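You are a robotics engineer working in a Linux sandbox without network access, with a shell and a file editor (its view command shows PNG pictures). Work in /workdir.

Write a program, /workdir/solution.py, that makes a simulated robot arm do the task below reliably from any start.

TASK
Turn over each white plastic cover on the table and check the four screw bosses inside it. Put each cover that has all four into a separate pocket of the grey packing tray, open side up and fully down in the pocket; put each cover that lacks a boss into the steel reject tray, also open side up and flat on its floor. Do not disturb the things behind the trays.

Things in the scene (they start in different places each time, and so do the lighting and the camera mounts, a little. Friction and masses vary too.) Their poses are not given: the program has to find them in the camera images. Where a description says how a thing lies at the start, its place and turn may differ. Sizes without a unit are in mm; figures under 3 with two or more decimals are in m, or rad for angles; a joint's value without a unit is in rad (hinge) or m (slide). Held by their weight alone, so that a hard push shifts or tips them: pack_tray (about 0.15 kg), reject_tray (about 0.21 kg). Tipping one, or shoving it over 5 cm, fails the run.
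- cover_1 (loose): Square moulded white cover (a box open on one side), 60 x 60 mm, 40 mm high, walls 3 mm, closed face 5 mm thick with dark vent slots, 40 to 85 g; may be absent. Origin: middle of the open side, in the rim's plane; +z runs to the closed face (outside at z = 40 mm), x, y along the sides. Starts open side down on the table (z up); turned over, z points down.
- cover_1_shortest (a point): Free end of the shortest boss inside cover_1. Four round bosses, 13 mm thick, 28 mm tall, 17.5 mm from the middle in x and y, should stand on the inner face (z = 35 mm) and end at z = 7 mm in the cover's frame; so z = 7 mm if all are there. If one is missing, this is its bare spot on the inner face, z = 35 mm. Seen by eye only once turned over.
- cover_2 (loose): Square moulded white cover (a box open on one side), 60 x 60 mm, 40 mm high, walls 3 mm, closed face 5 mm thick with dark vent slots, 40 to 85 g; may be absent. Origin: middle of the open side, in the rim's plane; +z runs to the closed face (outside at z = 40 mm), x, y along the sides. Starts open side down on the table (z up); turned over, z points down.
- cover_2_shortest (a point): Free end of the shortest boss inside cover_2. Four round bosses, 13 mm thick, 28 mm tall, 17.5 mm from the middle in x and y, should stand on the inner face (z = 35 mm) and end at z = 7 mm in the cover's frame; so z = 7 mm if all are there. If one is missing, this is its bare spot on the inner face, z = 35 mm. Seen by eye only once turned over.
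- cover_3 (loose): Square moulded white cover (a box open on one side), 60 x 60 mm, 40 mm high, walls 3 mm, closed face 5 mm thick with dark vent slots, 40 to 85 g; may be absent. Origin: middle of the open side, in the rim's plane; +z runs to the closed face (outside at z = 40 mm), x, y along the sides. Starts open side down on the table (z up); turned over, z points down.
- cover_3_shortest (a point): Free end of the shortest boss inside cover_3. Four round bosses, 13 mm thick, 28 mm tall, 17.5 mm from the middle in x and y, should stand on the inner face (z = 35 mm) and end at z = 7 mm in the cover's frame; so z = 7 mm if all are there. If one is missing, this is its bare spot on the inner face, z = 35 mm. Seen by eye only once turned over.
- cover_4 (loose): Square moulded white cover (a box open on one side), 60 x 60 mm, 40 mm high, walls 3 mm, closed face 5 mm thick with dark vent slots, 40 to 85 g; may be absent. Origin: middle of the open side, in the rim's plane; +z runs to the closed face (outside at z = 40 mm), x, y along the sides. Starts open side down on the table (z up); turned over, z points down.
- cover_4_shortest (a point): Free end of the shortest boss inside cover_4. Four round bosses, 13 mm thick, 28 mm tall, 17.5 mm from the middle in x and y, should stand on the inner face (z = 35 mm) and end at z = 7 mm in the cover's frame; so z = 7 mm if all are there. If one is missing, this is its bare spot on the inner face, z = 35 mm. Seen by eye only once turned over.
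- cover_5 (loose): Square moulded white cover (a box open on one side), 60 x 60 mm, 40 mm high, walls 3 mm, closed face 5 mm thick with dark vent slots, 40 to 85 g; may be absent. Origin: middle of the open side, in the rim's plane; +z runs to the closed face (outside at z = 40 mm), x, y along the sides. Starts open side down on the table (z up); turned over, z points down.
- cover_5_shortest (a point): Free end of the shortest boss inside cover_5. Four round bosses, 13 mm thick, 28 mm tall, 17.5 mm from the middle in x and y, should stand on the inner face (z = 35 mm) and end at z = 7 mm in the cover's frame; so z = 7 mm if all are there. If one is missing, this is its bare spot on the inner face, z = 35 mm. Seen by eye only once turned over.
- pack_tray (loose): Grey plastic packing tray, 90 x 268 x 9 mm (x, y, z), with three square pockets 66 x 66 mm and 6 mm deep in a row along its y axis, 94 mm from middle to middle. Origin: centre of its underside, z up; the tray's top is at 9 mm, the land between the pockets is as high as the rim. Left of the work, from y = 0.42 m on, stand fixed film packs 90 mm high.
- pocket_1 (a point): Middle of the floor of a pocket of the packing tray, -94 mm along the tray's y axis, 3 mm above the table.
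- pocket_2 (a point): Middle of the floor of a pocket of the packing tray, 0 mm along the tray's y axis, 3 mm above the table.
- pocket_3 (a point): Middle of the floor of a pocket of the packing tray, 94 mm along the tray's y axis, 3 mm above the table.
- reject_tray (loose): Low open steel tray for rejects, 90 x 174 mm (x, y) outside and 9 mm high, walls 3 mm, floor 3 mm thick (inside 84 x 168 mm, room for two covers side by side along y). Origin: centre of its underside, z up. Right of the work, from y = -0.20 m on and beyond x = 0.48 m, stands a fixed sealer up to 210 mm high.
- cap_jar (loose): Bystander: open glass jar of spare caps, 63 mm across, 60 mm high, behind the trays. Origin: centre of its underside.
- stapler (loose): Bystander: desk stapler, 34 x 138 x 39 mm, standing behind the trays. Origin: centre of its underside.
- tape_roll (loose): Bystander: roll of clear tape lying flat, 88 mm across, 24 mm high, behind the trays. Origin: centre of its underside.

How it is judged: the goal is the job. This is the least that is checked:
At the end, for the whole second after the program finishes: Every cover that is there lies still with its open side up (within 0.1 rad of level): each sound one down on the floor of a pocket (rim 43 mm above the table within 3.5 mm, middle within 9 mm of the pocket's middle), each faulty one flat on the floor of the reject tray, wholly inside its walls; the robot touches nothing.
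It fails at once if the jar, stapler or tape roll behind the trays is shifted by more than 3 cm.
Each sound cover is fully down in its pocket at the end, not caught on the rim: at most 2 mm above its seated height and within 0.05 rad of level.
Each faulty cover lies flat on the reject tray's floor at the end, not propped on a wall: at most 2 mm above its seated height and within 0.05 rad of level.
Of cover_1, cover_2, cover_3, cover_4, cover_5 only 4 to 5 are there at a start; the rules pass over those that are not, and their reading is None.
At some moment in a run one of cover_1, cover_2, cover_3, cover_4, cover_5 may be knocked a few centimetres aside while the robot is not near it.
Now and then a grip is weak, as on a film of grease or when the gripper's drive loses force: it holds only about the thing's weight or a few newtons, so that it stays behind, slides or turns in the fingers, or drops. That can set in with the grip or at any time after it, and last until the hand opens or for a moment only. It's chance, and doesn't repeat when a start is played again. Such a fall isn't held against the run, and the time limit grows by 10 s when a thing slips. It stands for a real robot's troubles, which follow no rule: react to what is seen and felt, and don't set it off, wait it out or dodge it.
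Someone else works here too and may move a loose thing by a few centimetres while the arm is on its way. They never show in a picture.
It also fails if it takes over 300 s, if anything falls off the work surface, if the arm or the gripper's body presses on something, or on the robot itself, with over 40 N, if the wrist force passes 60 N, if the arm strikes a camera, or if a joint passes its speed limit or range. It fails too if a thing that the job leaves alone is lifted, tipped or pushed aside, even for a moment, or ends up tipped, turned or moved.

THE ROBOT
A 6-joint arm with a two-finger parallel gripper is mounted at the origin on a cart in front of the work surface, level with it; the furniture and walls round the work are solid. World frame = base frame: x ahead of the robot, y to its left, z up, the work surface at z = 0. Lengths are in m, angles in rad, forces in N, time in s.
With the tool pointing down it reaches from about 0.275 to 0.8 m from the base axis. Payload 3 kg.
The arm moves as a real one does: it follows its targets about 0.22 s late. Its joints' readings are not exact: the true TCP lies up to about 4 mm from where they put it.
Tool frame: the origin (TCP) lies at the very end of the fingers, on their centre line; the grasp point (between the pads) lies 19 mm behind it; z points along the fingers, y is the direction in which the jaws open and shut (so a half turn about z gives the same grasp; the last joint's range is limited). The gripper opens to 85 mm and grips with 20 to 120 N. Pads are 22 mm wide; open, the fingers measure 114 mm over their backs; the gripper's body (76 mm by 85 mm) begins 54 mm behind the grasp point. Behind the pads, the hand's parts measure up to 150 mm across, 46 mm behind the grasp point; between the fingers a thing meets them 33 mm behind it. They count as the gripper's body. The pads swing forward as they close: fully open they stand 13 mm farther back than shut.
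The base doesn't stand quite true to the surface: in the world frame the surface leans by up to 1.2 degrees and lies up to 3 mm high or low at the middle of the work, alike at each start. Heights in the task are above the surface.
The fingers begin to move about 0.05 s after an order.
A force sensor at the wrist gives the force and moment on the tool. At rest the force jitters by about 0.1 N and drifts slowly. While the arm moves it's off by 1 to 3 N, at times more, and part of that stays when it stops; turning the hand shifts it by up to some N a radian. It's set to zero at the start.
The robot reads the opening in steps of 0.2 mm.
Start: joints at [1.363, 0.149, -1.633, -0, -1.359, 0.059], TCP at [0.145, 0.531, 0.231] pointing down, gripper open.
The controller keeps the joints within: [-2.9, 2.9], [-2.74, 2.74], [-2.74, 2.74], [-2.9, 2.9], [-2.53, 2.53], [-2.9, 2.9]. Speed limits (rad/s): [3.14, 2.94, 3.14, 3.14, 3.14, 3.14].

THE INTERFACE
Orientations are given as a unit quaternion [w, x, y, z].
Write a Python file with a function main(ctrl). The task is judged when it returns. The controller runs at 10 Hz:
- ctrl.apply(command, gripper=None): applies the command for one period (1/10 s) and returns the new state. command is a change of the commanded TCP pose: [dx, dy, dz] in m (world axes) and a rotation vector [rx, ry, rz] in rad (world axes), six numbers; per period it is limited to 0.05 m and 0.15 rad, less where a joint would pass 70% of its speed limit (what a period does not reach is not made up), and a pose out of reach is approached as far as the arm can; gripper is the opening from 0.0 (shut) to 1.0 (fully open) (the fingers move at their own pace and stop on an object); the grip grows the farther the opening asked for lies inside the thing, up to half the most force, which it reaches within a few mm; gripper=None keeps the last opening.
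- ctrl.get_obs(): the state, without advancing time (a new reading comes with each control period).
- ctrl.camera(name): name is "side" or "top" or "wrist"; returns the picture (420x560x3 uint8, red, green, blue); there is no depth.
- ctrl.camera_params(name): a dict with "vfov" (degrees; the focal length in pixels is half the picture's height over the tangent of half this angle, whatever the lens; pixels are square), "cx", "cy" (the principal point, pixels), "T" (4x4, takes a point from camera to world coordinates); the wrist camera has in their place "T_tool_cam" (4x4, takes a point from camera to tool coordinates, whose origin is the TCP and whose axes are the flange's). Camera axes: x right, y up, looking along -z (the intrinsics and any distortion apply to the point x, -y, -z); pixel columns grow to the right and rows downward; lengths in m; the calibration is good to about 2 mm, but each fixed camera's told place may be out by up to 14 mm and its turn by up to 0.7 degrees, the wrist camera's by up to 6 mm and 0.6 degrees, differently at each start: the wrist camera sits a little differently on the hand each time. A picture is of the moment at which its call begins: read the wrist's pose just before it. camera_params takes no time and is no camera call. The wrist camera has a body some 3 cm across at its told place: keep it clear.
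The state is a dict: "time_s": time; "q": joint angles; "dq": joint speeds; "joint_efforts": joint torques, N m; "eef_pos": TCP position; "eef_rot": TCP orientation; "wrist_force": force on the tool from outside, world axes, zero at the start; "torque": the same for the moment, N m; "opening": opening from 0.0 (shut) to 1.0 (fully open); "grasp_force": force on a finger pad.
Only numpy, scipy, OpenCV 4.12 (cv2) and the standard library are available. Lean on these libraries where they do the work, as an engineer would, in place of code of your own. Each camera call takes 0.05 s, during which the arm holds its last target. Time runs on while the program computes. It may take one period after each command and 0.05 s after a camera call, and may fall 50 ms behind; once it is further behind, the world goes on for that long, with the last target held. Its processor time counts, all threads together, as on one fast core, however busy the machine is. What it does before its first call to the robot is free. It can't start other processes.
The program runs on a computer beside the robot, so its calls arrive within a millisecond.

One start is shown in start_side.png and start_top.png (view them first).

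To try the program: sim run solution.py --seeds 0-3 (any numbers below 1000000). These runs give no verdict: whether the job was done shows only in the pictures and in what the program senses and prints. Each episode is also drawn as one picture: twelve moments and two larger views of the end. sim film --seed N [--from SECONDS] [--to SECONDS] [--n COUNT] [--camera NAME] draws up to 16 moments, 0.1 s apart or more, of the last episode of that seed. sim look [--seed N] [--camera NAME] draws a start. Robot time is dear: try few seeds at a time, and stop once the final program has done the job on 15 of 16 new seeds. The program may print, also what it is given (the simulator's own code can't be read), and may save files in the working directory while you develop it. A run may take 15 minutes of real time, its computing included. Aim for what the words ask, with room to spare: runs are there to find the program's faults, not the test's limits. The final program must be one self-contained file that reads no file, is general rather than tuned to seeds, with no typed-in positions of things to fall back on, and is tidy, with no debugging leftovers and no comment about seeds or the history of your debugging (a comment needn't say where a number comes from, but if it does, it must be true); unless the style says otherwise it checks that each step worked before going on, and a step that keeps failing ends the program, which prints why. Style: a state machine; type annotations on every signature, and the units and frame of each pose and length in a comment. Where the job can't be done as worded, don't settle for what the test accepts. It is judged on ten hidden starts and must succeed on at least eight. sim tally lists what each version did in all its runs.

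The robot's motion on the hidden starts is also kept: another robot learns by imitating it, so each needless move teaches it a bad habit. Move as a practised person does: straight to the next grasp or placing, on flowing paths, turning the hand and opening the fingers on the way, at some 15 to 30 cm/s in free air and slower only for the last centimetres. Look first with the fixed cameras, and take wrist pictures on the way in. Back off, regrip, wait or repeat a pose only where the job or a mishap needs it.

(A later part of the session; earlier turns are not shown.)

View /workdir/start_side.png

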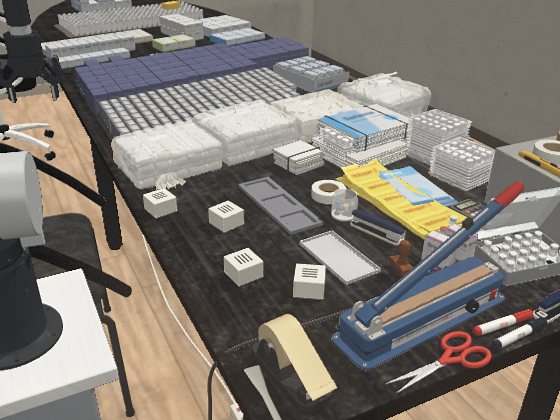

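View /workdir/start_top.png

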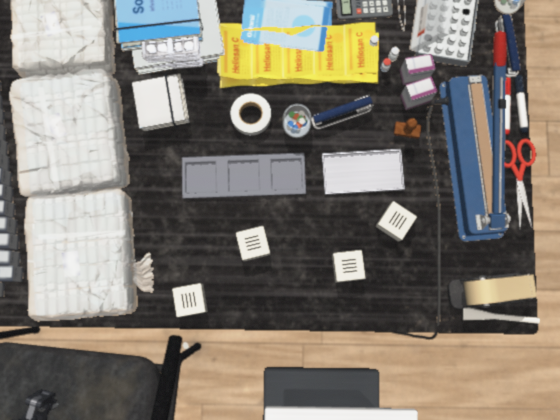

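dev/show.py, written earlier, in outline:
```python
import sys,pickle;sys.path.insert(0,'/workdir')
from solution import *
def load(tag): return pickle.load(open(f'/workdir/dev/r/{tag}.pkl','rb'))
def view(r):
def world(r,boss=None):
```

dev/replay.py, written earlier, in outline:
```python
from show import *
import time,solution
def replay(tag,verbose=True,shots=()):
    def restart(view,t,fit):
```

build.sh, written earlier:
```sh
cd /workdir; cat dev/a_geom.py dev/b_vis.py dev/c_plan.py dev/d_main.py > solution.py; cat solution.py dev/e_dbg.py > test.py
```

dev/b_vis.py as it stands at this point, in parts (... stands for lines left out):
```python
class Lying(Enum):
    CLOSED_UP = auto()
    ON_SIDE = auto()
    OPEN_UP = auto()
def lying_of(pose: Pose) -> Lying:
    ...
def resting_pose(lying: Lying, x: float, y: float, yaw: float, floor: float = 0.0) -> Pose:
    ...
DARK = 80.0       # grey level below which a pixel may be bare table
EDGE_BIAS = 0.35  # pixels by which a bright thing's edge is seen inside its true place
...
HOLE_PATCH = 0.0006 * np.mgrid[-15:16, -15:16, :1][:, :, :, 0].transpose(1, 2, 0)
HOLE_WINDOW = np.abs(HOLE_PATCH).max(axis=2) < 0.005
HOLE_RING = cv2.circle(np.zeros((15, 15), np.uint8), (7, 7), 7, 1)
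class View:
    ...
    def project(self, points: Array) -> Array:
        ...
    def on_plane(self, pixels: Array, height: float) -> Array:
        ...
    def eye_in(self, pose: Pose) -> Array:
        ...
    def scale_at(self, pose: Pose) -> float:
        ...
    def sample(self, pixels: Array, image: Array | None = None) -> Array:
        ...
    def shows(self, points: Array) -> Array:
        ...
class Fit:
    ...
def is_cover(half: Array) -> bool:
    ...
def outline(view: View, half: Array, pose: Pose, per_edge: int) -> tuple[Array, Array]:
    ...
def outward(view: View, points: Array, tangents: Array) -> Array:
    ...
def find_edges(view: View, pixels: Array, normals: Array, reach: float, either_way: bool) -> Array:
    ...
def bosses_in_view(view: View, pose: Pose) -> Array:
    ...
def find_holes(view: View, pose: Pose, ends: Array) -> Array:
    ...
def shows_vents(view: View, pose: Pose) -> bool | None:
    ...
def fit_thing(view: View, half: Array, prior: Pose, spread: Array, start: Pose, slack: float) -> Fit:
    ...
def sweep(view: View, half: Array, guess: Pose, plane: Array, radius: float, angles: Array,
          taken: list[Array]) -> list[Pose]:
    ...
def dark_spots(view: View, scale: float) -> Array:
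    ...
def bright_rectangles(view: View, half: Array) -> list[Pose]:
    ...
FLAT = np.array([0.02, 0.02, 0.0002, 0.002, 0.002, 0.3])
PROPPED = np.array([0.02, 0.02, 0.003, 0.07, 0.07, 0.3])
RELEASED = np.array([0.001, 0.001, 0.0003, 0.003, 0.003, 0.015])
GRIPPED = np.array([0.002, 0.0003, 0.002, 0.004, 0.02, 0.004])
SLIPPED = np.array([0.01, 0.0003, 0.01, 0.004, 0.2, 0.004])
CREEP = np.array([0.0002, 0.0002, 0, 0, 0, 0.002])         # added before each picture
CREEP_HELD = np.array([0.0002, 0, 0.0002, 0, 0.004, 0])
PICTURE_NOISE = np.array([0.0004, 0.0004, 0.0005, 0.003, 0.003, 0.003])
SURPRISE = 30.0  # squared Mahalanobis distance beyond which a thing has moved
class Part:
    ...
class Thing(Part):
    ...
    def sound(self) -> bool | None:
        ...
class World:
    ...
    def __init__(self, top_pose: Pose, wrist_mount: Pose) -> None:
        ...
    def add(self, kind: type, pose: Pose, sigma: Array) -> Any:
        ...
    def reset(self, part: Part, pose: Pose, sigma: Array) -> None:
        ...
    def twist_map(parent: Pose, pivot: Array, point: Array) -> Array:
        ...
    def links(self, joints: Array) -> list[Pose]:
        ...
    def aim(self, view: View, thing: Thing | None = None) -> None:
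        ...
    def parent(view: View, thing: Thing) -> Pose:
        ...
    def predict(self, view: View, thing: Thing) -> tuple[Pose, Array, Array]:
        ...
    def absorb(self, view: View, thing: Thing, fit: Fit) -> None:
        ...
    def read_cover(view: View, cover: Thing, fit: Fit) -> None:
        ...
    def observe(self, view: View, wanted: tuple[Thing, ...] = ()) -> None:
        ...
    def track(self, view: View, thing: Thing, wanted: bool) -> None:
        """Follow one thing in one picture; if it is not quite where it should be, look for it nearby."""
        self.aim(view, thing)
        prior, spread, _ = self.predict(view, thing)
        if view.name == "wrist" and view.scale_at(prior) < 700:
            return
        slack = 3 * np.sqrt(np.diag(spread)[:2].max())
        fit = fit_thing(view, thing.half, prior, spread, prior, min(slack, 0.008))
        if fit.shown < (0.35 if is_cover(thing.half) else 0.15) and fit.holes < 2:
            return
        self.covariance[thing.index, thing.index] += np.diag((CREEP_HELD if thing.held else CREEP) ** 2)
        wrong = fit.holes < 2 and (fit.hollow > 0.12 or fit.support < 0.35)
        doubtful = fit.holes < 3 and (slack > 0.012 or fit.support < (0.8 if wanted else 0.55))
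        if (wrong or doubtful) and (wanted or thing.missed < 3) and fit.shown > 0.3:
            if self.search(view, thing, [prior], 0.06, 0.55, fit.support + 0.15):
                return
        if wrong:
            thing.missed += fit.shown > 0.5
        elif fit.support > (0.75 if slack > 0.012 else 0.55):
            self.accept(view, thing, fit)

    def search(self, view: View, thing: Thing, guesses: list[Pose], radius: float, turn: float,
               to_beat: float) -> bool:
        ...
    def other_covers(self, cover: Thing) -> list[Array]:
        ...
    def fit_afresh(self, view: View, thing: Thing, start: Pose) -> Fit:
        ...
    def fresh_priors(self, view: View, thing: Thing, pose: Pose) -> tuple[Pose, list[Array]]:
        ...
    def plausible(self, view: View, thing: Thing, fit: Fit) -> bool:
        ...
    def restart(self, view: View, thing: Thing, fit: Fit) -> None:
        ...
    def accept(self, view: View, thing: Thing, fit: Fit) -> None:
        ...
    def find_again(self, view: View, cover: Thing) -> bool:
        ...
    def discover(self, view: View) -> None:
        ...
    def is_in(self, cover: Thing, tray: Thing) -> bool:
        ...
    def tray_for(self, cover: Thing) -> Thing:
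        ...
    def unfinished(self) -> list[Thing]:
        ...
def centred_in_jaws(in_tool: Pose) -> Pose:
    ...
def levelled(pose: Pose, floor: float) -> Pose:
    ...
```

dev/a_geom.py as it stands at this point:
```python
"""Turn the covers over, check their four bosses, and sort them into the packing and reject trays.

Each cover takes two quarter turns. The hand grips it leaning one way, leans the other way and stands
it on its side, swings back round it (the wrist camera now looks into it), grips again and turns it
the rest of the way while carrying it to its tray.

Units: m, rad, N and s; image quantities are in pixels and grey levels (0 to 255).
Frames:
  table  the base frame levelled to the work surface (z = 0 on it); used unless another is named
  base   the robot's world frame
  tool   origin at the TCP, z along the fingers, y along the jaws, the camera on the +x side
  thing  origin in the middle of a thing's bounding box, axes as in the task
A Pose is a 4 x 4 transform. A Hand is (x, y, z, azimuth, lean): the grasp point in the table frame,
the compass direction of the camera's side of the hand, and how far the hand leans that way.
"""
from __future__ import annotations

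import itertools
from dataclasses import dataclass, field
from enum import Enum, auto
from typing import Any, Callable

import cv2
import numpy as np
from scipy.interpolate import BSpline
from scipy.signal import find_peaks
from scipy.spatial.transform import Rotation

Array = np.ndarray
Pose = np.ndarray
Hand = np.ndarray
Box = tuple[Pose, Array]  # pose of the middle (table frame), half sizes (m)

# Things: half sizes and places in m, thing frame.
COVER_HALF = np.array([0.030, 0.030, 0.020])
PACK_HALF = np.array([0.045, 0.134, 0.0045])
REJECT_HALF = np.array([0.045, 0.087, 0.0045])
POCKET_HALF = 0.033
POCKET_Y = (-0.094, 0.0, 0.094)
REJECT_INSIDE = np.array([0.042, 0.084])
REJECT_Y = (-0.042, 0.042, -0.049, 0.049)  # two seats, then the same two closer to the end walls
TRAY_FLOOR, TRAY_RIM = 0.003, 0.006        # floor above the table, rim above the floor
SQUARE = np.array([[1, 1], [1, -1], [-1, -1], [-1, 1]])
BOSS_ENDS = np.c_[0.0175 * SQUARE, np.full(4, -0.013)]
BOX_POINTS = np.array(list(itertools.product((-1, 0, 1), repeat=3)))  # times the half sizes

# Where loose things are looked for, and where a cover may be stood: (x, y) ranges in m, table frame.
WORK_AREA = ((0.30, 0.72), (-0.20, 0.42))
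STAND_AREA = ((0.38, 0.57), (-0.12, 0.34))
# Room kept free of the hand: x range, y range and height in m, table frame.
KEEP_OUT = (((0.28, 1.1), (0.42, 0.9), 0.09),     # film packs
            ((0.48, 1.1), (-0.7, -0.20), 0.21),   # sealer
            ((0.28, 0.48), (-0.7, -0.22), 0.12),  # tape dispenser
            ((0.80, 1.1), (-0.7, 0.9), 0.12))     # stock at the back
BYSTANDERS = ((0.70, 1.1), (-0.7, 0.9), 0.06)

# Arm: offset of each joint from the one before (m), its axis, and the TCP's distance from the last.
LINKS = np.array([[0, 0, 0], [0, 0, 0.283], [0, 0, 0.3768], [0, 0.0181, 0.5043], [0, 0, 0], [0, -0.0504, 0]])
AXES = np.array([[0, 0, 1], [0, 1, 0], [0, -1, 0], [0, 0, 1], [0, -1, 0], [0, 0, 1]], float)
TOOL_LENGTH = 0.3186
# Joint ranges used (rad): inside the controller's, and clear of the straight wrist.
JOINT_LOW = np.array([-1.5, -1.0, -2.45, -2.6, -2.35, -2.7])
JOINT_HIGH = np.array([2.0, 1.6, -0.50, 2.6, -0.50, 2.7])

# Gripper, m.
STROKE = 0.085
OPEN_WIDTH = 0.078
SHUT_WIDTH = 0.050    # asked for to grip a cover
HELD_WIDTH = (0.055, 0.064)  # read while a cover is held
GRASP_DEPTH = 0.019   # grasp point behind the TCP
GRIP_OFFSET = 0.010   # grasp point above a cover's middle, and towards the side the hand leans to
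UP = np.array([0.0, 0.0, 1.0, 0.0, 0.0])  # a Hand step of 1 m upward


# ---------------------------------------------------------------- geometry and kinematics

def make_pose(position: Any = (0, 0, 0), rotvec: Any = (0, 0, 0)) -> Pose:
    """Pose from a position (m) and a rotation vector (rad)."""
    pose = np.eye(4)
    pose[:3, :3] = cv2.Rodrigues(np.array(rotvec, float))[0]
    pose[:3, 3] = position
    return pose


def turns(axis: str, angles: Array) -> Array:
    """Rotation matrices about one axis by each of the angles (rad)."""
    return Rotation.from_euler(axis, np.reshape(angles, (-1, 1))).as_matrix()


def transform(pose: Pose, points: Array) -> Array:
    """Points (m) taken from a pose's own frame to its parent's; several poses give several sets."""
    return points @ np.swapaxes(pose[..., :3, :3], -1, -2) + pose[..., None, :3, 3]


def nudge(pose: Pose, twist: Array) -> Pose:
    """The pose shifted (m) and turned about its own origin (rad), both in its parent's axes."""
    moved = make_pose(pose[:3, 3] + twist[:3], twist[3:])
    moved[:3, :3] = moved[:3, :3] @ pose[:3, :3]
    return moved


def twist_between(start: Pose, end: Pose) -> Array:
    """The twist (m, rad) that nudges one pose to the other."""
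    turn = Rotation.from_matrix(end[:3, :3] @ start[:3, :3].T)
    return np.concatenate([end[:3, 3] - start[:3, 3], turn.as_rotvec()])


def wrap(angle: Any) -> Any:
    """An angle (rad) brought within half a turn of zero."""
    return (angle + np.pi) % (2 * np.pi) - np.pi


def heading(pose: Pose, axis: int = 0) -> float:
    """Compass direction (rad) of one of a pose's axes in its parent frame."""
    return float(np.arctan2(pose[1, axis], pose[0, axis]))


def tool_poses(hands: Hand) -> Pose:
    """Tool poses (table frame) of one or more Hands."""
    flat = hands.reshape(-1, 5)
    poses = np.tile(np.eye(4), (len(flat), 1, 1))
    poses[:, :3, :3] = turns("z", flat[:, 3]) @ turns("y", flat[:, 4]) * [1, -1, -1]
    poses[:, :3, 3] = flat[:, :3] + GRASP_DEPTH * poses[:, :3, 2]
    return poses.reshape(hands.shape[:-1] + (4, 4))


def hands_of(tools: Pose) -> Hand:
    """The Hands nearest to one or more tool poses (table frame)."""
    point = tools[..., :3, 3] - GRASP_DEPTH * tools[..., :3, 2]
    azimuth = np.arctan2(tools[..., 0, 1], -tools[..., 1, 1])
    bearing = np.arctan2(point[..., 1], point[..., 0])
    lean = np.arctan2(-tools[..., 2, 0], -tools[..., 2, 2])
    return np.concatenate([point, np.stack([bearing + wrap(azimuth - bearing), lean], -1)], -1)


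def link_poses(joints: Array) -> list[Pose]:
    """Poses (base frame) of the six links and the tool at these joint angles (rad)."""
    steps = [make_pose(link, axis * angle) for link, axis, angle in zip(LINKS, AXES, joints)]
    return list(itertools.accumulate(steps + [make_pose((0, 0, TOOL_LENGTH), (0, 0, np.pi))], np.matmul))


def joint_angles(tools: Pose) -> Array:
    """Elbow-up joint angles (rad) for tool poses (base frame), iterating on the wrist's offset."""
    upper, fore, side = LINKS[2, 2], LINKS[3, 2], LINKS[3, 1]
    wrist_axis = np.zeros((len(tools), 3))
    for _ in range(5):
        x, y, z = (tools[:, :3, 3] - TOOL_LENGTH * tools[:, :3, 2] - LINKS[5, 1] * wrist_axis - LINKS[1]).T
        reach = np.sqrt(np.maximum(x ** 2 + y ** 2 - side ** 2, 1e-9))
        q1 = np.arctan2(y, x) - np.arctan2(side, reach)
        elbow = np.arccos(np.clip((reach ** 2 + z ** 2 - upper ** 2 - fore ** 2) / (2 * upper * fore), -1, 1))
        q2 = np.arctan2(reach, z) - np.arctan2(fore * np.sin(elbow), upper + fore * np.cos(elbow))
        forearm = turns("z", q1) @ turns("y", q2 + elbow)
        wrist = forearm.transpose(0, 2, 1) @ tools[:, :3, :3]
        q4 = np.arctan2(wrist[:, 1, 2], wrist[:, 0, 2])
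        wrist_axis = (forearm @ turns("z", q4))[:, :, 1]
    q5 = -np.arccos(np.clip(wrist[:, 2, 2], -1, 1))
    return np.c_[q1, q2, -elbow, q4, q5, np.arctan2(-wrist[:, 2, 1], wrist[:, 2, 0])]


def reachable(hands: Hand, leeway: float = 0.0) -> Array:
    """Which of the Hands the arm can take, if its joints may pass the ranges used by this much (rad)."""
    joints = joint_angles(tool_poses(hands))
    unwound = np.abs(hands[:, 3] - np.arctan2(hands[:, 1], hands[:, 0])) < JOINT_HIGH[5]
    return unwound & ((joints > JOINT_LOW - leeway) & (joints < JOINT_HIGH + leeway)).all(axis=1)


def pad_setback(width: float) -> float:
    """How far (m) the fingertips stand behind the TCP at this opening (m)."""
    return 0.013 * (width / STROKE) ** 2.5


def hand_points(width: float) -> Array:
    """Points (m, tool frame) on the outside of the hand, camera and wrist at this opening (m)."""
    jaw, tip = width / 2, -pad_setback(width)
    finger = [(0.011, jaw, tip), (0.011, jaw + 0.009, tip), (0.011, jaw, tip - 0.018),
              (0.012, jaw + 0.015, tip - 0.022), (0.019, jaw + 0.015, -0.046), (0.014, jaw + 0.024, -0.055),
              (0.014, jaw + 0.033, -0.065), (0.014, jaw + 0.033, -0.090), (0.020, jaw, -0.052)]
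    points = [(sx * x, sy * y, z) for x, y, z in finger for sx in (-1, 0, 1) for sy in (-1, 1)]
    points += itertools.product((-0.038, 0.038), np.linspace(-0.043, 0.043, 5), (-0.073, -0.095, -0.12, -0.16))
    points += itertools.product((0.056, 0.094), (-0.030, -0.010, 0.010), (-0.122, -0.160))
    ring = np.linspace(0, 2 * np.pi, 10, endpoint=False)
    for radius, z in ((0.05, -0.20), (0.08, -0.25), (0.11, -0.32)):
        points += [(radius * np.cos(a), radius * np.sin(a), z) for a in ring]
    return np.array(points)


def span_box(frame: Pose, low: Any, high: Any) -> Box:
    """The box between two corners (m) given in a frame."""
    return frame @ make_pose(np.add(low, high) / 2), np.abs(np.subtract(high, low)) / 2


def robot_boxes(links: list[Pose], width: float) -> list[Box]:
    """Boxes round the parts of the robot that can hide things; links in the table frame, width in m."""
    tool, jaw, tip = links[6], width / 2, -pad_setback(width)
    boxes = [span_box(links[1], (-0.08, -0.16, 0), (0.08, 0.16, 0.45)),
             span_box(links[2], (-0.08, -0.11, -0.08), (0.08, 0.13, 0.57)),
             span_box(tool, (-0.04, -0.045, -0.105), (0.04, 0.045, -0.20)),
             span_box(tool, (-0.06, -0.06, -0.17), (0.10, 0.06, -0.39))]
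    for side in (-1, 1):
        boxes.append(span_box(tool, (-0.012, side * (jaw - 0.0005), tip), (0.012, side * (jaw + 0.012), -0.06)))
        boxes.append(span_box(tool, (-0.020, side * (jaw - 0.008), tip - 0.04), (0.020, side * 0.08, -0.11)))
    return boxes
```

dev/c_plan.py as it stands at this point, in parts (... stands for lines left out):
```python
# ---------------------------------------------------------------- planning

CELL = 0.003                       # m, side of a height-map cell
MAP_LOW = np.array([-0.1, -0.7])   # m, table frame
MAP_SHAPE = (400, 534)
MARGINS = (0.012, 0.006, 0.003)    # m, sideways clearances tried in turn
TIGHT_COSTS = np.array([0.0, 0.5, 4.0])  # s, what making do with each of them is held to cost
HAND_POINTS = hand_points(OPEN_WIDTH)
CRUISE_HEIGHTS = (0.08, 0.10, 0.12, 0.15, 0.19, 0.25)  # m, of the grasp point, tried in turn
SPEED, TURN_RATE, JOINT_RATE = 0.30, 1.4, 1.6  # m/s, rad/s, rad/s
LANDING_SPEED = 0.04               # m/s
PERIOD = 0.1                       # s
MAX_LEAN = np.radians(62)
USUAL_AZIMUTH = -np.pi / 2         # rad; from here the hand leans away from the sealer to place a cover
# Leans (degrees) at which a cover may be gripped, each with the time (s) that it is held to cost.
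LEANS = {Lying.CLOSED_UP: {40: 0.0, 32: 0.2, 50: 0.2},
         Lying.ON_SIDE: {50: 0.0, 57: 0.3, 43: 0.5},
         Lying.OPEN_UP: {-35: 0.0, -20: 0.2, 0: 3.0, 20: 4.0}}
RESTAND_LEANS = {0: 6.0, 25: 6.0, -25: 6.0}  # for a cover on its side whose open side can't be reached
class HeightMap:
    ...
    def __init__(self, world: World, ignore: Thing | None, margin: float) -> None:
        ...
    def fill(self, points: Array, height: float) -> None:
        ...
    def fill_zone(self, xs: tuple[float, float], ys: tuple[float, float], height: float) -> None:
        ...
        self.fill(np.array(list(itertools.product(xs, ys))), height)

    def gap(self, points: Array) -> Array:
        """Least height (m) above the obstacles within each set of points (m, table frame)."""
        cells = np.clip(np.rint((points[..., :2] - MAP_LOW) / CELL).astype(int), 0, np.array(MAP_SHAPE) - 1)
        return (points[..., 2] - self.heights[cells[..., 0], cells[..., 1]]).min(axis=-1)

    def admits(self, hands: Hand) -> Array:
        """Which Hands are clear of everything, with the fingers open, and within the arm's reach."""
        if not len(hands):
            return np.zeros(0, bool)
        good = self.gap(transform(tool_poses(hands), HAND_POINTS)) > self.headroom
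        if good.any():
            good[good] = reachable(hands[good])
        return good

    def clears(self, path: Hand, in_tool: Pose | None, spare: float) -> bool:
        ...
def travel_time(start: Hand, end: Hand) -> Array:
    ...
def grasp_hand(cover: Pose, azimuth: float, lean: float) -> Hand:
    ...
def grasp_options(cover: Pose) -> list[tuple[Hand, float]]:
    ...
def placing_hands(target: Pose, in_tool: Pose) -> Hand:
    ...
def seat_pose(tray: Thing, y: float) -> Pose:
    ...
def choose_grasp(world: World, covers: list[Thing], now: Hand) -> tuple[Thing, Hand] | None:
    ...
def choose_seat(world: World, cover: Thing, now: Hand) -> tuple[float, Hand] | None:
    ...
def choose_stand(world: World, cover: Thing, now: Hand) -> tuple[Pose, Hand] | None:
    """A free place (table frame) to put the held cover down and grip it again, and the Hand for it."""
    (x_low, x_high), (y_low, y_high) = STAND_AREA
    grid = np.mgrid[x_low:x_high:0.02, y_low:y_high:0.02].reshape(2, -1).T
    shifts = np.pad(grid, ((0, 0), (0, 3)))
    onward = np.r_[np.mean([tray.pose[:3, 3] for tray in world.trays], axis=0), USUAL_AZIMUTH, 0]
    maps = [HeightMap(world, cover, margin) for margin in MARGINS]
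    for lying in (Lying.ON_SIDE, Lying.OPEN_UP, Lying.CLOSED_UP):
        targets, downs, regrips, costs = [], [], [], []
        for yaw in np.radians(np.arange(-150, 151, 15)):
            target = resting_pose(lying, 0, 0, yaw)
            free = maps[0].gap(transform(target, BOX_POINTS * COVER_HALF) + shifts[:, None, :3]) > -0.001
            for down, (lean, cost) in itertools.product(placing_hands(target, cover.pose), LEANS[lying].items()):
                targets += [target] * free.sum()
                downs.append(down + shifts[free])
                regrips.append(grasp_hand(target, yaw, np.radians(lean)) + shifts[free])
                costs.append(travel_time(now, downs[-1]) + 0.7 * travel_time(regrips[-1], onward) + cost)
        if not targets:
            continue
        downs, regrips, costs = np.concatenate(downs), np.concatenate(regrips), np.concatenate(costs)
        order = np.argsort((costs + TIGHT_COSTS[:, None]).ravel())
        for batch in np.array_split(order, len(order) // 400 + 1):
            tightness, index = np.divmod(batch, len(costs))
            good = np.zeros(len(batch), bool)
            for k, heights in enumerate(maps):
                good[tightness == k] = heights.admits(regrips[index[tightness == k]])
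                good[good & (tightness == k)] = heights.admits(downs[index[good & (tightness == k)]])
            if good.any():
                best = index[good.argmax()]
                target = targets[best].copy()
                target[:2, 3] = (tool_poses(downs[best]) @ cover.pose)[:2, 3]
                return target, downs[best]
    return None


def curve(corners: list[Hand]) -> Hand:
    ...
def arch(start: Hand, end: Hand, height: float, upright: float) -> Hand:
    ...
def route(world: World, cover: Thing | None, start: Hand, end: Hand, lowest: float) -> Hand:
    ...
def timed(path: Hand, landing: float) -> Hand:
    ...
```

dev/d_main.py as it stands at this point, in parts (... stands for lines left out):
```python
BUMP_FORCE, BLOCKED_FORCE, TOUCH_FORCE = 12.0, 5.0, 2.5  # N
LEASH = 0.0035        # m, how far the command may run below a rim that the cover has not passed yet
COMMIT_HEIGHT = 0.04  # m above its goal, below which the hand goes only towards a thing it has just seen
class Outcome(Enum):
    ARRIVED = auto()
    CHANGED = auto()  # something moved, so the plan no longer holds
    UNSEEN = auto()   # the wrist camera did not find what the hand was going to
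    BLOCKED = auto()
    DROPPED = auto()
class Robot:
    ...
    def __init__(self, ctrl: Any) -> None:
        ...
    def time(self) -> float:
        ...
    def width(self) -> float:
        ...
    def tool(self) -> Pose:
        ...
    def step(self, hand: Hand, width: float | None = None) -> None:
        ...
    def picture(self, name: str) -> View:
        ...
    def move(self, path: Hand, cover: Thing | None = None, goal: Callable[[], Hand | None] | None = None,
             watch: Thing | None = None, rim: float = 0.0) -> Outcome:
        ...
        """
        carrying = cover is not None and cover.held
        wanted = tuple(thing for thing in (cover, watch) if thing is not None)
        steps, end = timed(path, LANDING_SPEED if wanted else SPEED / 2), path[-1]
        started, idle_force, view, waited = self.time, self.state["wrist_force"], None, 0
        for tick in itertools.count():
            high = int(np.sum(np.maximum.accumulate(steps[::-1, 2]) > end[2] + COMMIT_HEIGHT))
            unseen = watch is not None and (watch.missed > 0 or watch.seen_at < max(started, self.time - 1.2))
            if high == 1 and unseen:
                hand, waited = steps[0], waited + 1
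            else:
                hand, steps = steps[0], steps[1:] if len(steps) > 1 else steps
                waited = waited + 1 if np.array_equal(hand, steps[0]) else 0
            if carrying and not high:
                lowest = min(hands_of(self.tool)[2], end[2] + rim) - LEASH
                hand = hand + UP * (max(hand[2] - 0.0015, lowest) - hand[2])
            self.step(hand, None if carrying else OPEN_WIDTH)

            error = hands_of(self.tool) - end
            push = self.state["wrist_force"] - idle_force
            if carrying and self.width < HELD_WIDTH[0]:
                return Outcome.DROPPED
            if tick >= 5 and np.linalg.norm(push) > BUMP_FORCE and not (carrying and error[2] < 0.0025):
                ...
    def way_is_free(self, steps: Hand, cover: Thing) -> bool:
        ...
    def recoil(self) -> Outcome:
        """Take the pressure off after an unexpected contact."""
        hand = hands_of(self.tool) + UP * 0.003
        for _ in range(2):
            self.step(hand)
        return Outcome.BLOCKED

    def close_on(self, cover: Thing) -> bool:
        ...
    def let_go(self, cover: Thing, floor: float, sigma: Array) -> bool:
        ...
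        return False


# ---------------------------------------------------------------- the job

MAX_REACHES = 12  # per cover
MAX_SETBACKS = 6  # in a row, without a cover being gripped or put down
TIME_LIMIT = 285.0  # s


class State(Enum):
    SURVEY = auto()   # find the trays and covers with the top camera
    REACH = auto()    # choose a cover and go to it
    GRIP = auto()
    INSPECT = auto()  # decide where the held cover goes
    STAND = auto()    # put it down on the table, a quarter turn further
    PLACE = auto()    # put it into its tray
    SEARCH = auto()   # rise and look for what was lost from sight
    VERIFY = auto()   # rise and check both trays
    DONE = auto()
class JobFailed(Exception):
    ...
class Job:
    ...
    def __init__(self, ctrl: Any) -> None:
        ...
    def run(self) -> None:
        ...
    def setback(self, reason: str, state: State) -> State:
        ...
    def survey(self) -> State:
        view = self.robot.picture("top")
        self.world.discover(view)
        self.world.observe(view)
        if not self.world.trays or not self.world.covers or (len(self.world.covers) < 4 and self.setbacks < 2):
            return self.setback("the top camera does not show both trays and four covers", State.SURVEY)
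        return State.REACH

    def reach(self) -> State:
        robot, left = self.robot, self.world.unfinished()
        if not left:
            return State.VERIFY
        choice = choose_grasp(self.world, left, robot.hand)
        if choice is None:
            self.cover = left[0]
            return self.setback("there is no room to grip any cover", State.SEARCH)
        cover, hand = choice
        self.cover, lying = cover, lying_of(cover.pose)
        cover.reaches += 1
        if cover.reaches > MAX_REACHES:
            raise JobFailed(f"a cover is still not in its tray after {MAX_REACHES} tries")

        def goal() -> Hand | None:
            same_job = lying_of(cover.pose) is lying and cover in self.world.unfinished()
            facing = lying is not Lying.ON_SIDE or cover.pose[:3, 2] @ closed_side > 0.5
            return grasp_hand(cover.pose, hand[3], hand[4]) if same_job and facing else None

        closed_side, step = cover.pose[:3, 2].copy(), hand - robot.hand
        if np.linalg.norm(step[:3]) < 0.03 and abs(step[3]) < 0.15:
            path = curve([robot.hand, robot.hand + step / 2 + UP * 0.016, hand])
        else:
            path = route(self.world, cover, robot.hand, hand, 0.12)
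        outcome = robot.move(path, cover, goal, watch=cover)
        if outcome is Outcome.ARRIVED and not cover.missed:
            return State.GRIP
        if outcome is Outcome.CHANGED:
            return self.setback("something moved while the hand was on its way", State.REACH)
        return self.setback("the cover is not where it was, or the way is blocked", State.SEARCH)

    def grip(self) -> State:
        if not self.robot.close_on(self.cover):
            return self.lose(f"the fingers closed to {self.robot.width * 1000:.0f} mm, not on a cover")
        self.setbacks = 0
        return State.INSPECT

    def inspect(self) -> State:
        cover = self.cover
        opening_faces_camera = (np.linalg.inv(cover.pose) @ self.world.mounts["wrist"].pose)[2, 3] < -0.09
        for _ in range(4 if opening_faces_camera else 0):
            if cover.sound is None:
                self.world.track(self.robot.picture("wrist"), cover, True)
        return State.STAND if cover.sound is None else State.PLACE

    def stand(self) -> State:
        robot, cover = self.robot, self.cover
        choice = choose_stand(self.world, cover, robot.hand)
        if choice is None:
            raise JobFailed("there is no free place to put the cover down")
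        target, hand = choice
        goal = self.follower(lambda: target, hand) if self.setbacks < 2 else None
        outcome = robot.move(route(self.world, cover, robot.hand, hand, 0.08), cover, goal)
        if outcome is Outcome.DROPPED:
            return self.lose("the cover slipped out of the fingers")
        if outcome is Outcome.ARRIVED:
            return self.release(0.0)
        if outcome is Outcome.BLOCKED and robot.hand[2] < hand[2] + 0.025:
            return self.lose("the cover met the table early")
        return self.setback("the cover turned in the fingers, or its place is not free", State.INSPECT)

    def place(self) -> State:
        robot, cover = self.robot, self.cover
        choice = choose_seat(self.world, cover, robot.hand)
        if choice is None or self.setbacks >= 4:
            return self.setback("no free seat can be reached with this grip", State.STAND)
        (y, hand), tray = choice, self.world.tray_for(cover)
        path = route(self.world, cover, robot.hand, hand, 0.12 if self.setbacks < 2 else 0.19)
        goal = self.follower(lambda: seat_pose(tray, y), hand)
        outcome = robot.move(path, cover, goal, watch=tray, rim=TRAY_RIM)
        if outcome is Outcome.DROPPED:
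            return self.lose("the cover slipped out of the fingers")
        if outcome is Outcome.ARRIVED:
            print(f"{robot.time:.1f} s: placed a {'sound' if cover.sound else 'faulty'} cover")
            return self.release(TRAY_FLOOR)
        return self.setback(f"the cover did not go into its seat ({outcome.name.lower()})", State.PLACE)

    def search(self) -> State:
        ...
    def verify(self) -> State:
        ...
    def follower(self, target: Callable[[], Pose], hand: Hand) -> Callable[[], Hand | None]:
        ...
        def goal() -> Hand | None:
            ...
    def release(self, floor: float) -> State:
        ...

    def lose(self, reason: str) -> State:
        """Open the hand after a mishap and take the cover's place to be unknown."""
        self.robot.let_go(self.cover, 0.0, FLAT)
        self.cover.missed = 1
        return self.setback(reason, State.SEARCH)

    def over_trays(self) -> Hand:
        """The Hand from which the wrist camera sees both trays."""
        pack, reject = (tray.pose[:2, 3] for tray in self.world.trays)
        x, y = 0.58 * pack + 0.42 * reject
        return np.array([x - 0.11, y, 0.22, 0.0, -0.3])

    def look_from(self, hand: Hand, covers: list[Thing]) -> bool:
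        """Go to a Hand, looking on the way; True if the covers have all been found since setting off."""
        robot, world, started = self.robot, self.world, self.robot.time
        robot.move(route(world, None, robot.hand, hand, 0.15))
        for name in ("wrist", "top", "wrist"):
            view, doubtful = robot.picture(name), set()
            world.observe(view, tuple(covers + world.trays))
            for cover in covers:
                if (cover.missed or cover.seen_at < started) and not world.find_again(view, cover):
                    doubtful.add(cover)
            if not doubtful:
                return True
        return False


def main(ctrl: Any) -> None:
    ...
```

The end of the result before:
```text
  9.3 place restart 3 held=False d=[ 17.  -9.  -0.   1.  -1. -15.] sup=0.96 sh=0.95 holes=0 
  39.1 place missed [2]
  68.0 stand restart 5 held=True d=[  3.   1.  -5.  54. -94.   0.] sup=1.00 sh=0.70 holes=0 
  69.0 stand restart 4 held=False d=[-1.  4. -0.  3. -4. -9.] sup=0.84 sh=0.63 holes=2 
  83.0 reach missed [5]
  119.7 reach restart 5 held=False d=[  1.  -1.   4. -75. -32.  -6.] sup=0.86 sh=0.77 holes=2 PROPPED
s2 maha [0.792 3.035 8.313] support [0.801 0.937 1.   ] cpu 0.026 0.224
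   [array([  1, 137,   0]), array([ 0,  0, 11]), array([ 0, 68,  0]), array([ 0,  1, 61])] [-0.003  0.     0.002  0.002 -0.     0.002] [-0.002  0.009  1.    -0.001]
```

```bash
cd /workdir/dev; export OPENBLAS_NUM_THREADS=1; python3 - <<'E'
from show import *
REC,LOG=load('s2')
T=[round(r['time'],2) for r in REC]
print([t for t in T if 66.5<t<69.2 or 119<t<120.2 or 82.7<t<83.2 or 39<t<39.2])
for l in LOG:
    if 66.8<l[2]['time_s']<68.5: print(l[0],round(l[2]['time_s'],2),l[2]['opening']*85,l[2]['grasp_force'],l[2]['wrist_force'])
from replay import replay
ts=[min(T,key=lambda t:abs(t-x)) for x in (39.1,66.8,67.2,67.6,68,68.4,69,83,119.7)]
replay('s2',False,ts)
E
```

View /workdir/dev/m.png

```text
[39.14, 66.59, 66.84, 67.64, 67.99, 68.34, 68.69, 69.04, 82.99, 119.1, 119.35, 119.7, 120.05]
reach 66.84 78.0487119437939 0.0 [-1.275  0.997  0.537]
reach 66.99 78.0487119437939 0.0 [-0.474 -0.476 -0.388]
reach 67.09 78.0487119437939 0.0 [-0.285  0.235 -0.564]
reach 67.24 78.0487119437939 0.0 [-0.032  0.049 -0.235]
grip 67.34 72.27587822014051 0.0 [ 0.213 -0.063 -0.188]
grip 67.44 58.882903981264626 65.898367613554 [-4.907 -1.908 17.833]
stand 67.54 58.882903981264626 64.83108956075739 [-0.175  3.542 13.323]
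stand 67.64 58.882903981264626 64.2810703458963 [-0.125 -1.416 -1.505]
stand 67.79 59.57564402810304 4.8428190825507045 [ 1.008 -1.165 -1.161]
stand 67.89 58.6519906323185 70.20667243748903 [ 1.853  0.697 -0.088]
stand 67.99 58.6519906323185 70.23608308285475 [-0.488 -0.385  0.403]
stand 68.14 58.6519906323185 70.23808982223272 [-0.383 -0.842  0.527]
stand 68.24 58.6519906323185 70.23485407233238 [ 2.775 -0.007  0.802]
stand 68.34 58.6519906323185 70.23150656372309 [-0.013 -0.968  0.1  ]
stand 68.49 58.6519906323185 70.23738998919725 [-0.785 -1.25  -0.272]
s2 maha [0.792 3.035 8.313] support [0.801 0.937 1.   ] cpu 0.025 0.225
   [array([  1, 137,   0]), array([ 0,  0, 11]), array([ 0, 68,  0]), array([ 0,  1, 61])] [-0.003  0.     0.002  0.002 -0.     0.002] [-0.002  0.009  1.    -0.001]
```

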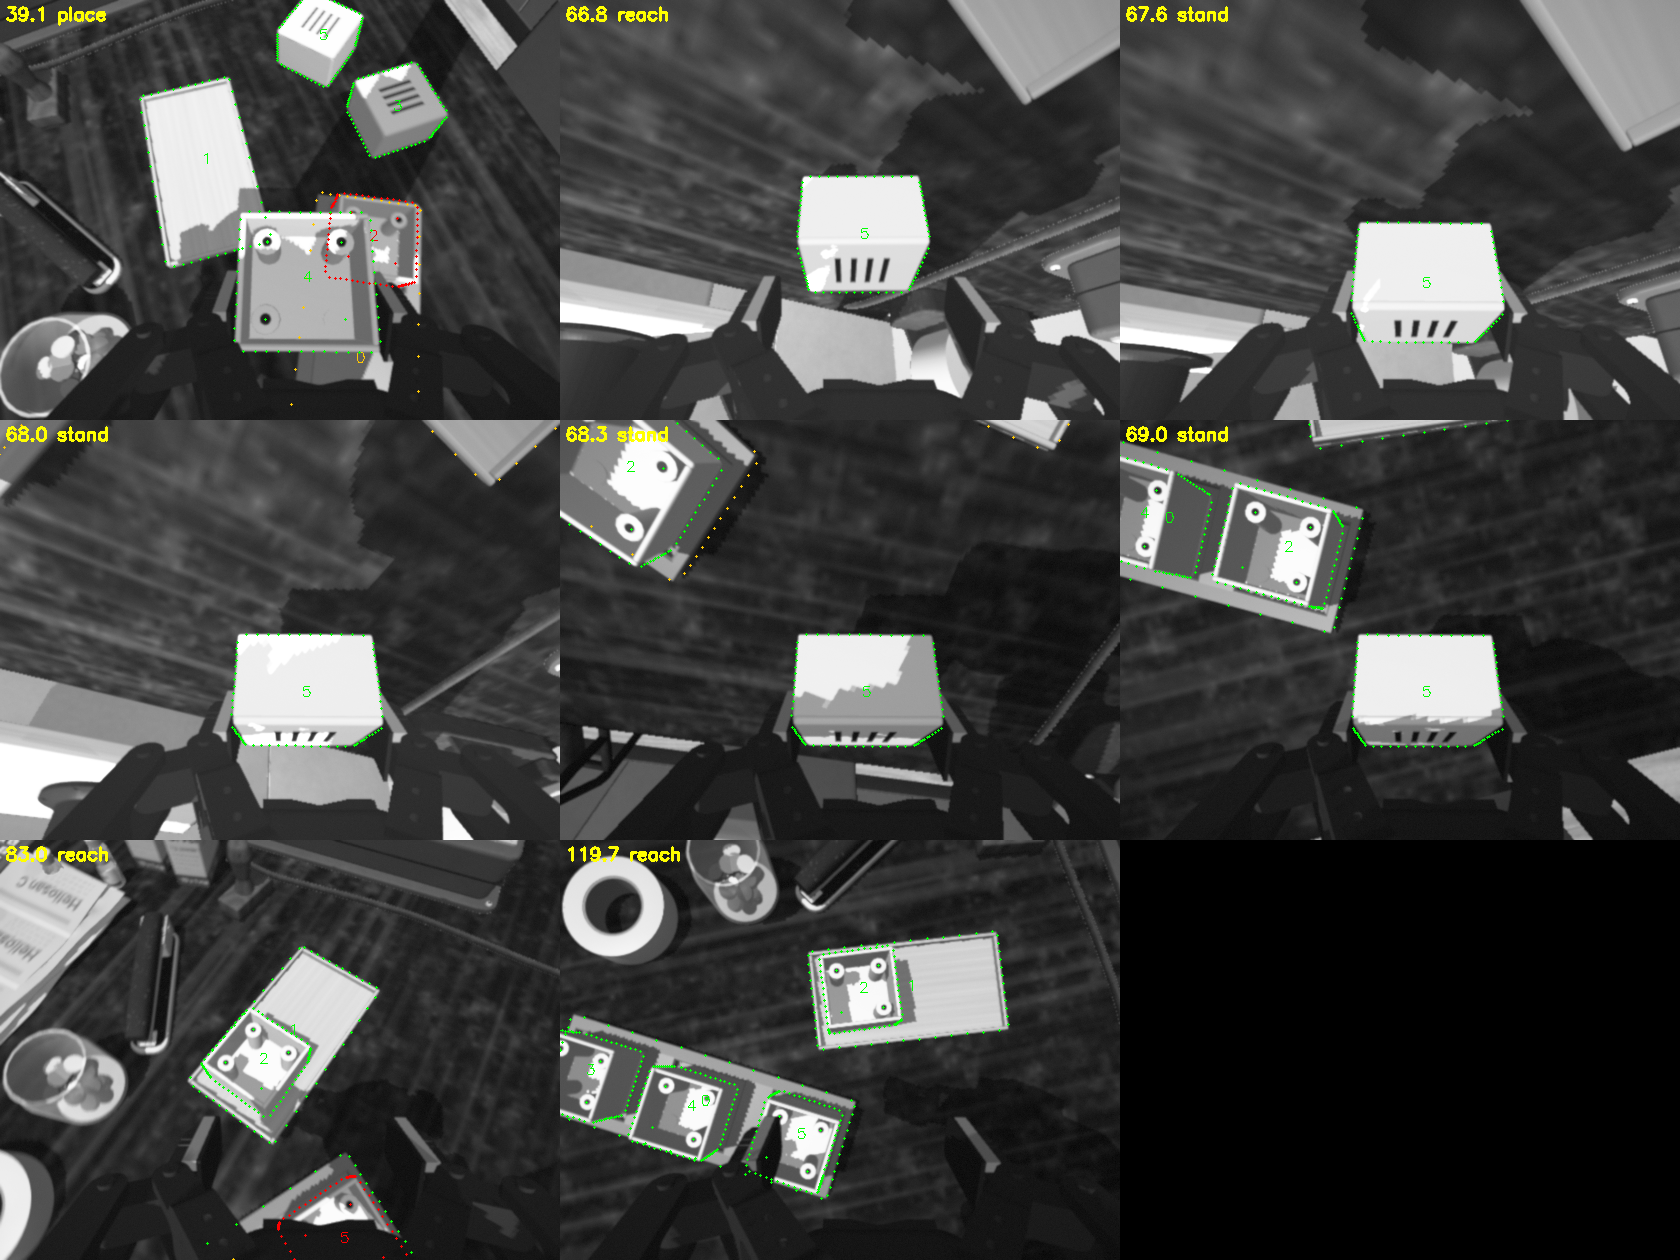

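```bash
cd /workdir; python3 - <<'E'
def sub(f,*pairs):
    s=open(f).read()
    for a,b in pairs:
        assert a in s,a
        s=s.replace(a,b)
    open(f,'w').write(s)
sub('dev/b_vis.py',
("wrong = fit.holes < 2 and (fit.hollow","wrong = not fit.holes and (fit.hollow"),
("doubtful = fit.holes < 3 and (slack > 0.012 or fit.support < (0.8 if wanted else 0.55))","doubtful = slack > 0.012 or (fit.holes < 2 and fit.support < (0.8 if wanted else 0.55))"),
("elif fit.support > (0.75 if slack > 0.012 else 0.55):","elif fit.support > (0.75 if slack > 0.012 else 0.55) or fit.holes >= 3:"))
sub('dev/a_geom.py',("itertools.product((0.056, 0.094), (-0.030, -0.010, 0.010), (-0.122, -0.160))","itertools.product((0.056, 0.092), (-0.030, -0.010, 0.010), (-0.126, -0.160))"),
("STAND_AREA = ((0.38, 0.57), (-0.12, 0.34))","STAND_AREA = ((0.38, 0.59), (-0.12, 0.37))"))
sub('dev/c_plan.py',
("HAND_POINTS = hand_points(OPEN_WIDTH)\n","""HAND_POINTS = hand_points(OPEN_WIDTH)
# The same with the wrist camera's lines of sight into a cover that stands on its side (m, tool frame).
HAND_AND_SIGHT = np.r_[HAND_POINTS, [(0.045 - 0.001 * k, y, -0.03 - 0.018 * k) for k in range(4) for y in (-0.02, 0.02)]]
"""),
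("def admits(self, hands: Hand) -> Array:\n        \"\"\"Which Hands are clear of everything, with the fingers open, and within the arm's reach.","def admits(self, hands: Hand, points: Array = HAND_POINTS) -> Array:\n        \"\"\"Which Hands are within the arm's reach and keep the points (m, tool frame) clear of everything."),
("good = self.gap(transform(tool_poses(hands), HAND_POINTS))","good = self.gap(transform(tool_poses(hands), points))"),
("free = maps[0].gap","free = maps[1].gap"),
("good[tightness == k] = heights.admits(regrips[index[tightness == k]])","good[tightness == k] = heights.admits(regrips[index[tightness == k]], HAND_POINTS if k else HAND_AND_SIGHT)"),
("0.045 - 0.001 * k, y, -0.03 - 0.018 * k","0.035 + 0.007 * k, y, -0.04 - 0.018 * k"))
sub('dev/d_main.py',
("unseen = watch is not None and (watch.missed > 0 or watch.seen_at < max(started, self.time - 1.2))","unseen = watch is not None and (watch.missed > 0 or watch.seen_at < started - 0.5)"),
("""        opening_faces_camera = (np.linalg.inv(cover.pose) @ self.world.mounts["wrist"].pose)[2, 3] < -0.09
        for _ in range(4 if opening_faces_camera else 0):
            if cover.sound is None:
                self.world.track(self.robot.picture("wrist"), cover, True)
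""","""        opening_faces_camera = (np.linalg.inv(cover.pose) @ self.world.mounts["wrist"].pose)[2, 3] < -0.09
        if opening_faces_camera and len(cover.boss_counts) == 1:
            self.world.track(robot.picture("wrist"), cover, True)
        if opening_faces_camera and cover.sound is None:
            raised = np.r_[robot.hand[:2], 0.10, robot.hand[3], robot.hand[4] / 2]
            robot.move(curve([robot.hand, robot.hand + UP * 0.04, raised]))
            for _ in range(4):
                if cover.sound is None:
                    self.world.track(robot.picture("wrist"), cover, True)
"""),
("    def inspect(self) -> State:\n        cover = self.cover","    def inspect(self) -> State:\n        robot, cover = self.robot, self.cover"),
("self.step(hand, None if carrying else OPEN_WIDTH)","self.step(hand)"),
("""        path = route(self.world, cover, robot.hand, hand, 0.12 if self.setbacks < 2 else 0.19)
""","""        path = route(self.world, cover, robot.hand, hand, 0.12)
"""),
("""        return self.setback(f"the cover did not go into its seat ({outcome.name.lower()})", State.PLACE)
""","""        if outcome is not Outcome.CHANGED:
            self.look_from(self.over(seat_pose(tray, y)[:2, 3], 0.13), [])
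        return self.setback(f"the cover did not go into its seat ({outcome.name.lower()})", State.PLACE)
"""),
("""        robot, cover = self.robot, self.cover
        azimuth = float(np.clip(robot.hand[3], -2.0, 2.0))
        back = 0.08 * np.array([np.cos(azimuth), np.sin(azimuth)])
        above = np.r_[np.clip(cover.pose[:2, 3] - back, (0.40, -0.08), (0.66, 0.40)), 0.17, azimuth, -0.15]
        aside = np.array([0.25, 0.46, 0.22, 0.0, 0.0])
        for hand in (above, self.over_trays(), aside):
            if self.look_from(hand, [cover]):
""","""        for hand in (self.over(self.cover.pose[:2, 3], 0.16), self.over_trays(), ASIDE):
            if self.look_from(hand, [self.cover]):
"""),
("    def over_trays(",'''    def over(self, place: Array, height: float) -> Hand:
        """The Hand at this height (m) from which the wrist camera sees a place (m, table frame) clearly."""
        azimuth = float(np.clip(self.robot.hand[3], -1.7, 1.7))
        behind = place - 0.09 * np.array([np.cos(azimuth), np.sin(azimuth)])
        return np.r_[np.clip(behind, (0.38, -0.08), (0.66, 0.40)), height, azimuth, -0.15]

    def over_trays('''),
("TIME_LIMIT = 285.0  # s\n","TIME_LIMIT = 285.0  # s\nASIDE = np.array([0.25, 0.46, 0.22, 0.0, 0.0])  # the Hand that leaves the top camera a clear view\n"),
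("        robot.move(route(world, None, robot.hand, hand, 0.15))","        robot.move(route(world, self.cover if self.cover.held else None, robot.hand, hand, 0.13))"),
("""        view = self.robot.picture("top")
        self.world.discover(view)
        self.world.observe(view)
""","""        view = self.robot.picture("top")
        self.world.discover(view)
        self.world.observe(view)
        self.robot.step(self.robot.hand, OPEN_WIDTH)
"""))
E
sh dev/build.sh;export OPENBLAS_NUM_THREADS=1;  python3 dev/plan_test.py | tail -n +21;  sim run test.py --seeds 1-3
```

```text
5 stand Lying.CLOSED_UP
5 11 42.4
23 noseat [15. 43.] False
23 11 45.1
25 stand Lying.CLOSED_UP
25 11 41.699999999999996
31 noseat [-105.   43.] False
31 11 42.099999999999994
[0.01586037 0.02685365] [0.04739952 0.56420994] 42.900000000000006
[170  11 375   6   4  40] 0.9207920792079208
[-0.73599718 -0.59688657 -2.56802163 -2.08256584 -2.06604853 -2.4989363 ] [ 1.36256327  1.23647783 -0.65544095  1.84590319 -0.38362483  2.69736549] [-0.431747   -0.42723518 -0.42713661 -0.41542583 -0.41216522 -0.41199713
 -0.40848164 -0.40759593 -0.40401187 -0.40345156 -0.40279368 -0.40261127
 -0.40233413 -0.40177971 -0.39842271 -0.39178227 -0.38937897 -0.38456851
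 -0.38420856 -0.38362483]
seed 1: ran (73.68 s, 0.78 s of it while the program computed)
  peaks (forces smoothed over 0.04 s; joint_speed as a share of its limit): {'wrist_N': 55.8, 'joint_speed': 0.48}; upsets: ['cover_3 knocked at 44.2 s']
  printed:
       [8.7 reset part 2 held=True d=[-0.  0. -1. -0.  1.  0.] ON_SIDE]
    12.4 s: placed a sound cover
    23.4 s: placed a faulty cover
    33.7 s: placed a sound cover
    41.2 s: no free seat can be reached with this grip
       [42.2 reset part 4 held=True d=[  480.   119.    35. -2044.  1569.   797.] ON_SIDE]
    42.4 s: the cover met the table early
    45.8 s: no free seat can be reached with this grip
       [46.7 reset part 4 held=True d=[  480.   120.    34. -2031.  1563.   809.] ON_SIDE]
    46.9 s: the cover met the table early
    50.2 s: no free seat can be reached with this grip
    55.0 s: placed a faulty cover
    69.0 s: placed a sound cover
    DONE 71.6333
       True 17 [ 0  0 17] in tray mm [-0.1  1.6 17.5] yaw 0.001 tilt 0.002
       True 15 [ 0  0 15] in tray mm [ 0.1 94.2 17.6] yaw -0.001 tilt 0.004
       False 28 [ 0 28  0] in tray mm [  0.8 -40.5  17.6] yaw 0.006 tilt 0.002
       True 15 [ 0  1 14] in tray mm [ -0.5 -90.9  17.6] yaw 0.001 tilt 0.004
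       False 32 [ 1 31  0] in tray mm [-0.4 43.7 17.6] yaw -0.008 tilt 0.002
       cpu 0.026 0.236 gaps []
       tag 3754_1501
seed 2: ran (50.6 s, 0.7 s of it while the program computed)
  peaks (forces smoothed over 0.04 s; joint_speed as a share of its limit): {'wrist_N': 22.38, 'joint_speed': 0.48}; upsets: ['cover_1 was moved 19 mm at 8.7 s']
  printed:
       [3.8 reset part 2 held=True d=[  4.  -0.   2.  -2. 100.  -1.] ON_SIDE]
       [9.4 reset part 3 held=False d=[ 17.  -9.   0.  -0.  -1. -18.] CLOSED_UP]
    11.0 s: placed a faulty cover
       [12.2 reset part 0 held=False d=[-1.  4. -0. -3. -1.  4.] CLOSED_UP]
    21.9 s: placed a sound cover
       [30.8 reset part 4 held=True d=[ -0.   0.   2.  -0. 111.  -0.] CLOSED_UP]
    33.4 s: placed a faulty cover
    46.6 s: placed a sound cover
    DONE 48.625
       False 15 [ 0 15  0] in tray mm [-0.3 42.5 17.8] yaw 0.003 tilt 0.002
       True 30 [ 0  1 29] in tray mm [  0.6 -93.3  17.6] yaw 0.001 tilt 0.001
       False 16 [ 0 16  0] in tray mm [  0.2 -40.   17.9] yaw -0.0 tilt 0.002
       True 11 [ 0  0 11] in tray mm [-0.4 94.7 17.9] yaw -0.005 tilt 0.002
       cpu 0.026 0.207 gaps []
       tag 3687_1392
seed 3: ran (63.84 s, 0.79 s of it while the program computed)
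  peaks (forces smoothed over 0.04 s; joint_speed as a share of its limit): {'wrist_N': 21.83, 'joint_speed': 0.47}; upsets: ['cover_1 was moved 25 mm at 9.6 s', 'cover_5 knocked at 41.6 s']
  printed:
    11.3 s: placed a faulty cover
       [12.2 reset part 3 held=False d=[-14.  20.  -0.  -0.   0. -19.] CLOSED_UP]
    21.6 s: placed a sound cover
    32.4 s: placed a faulty cover
    44.1 s: the cover did not go into its seat (blocked)
    46.0 s: placed a sound cover
    59.4 s: placed a sound cover
       [61.8 reset part 6 held=False d=[-7. 13.  0.  2. -2.  4.] OPEN_UP]
    DONE 61.775
       True 23 [ 0  0 23] in tray mm [  0.5 -93.9  17.7] yaw -0.003 tilt 0.002
       True 17 [ 0  0 17] in tray mm [ 0.6 92.3 17.8] yaw -0.011 tilt 0.003
       False 12 [ 0 12  0] in tray mm [  0.9 -40.1  18.2] yaw 0.003 tilt 0.004
       True 21 [ 0  0 21] in tray mm [ 0.5  0.7 17.7] yaw 0.003 tilt 0.002
       False 21 [ 0 21  0] in tray mm [-7.1 54.4 18.4] yaw -0.003 tilt 0.002
       cpu 0.026 0.231 gaps []
       tag 3830_1392
seed 1 drawn, picture: /workdir/pics/film_8_1.png
seed 2 drawn, picture: /workdir/pics/film_8_2.png
seed 3 drawn, picture: /workdir/pics/film_8_3.png
3 run
```

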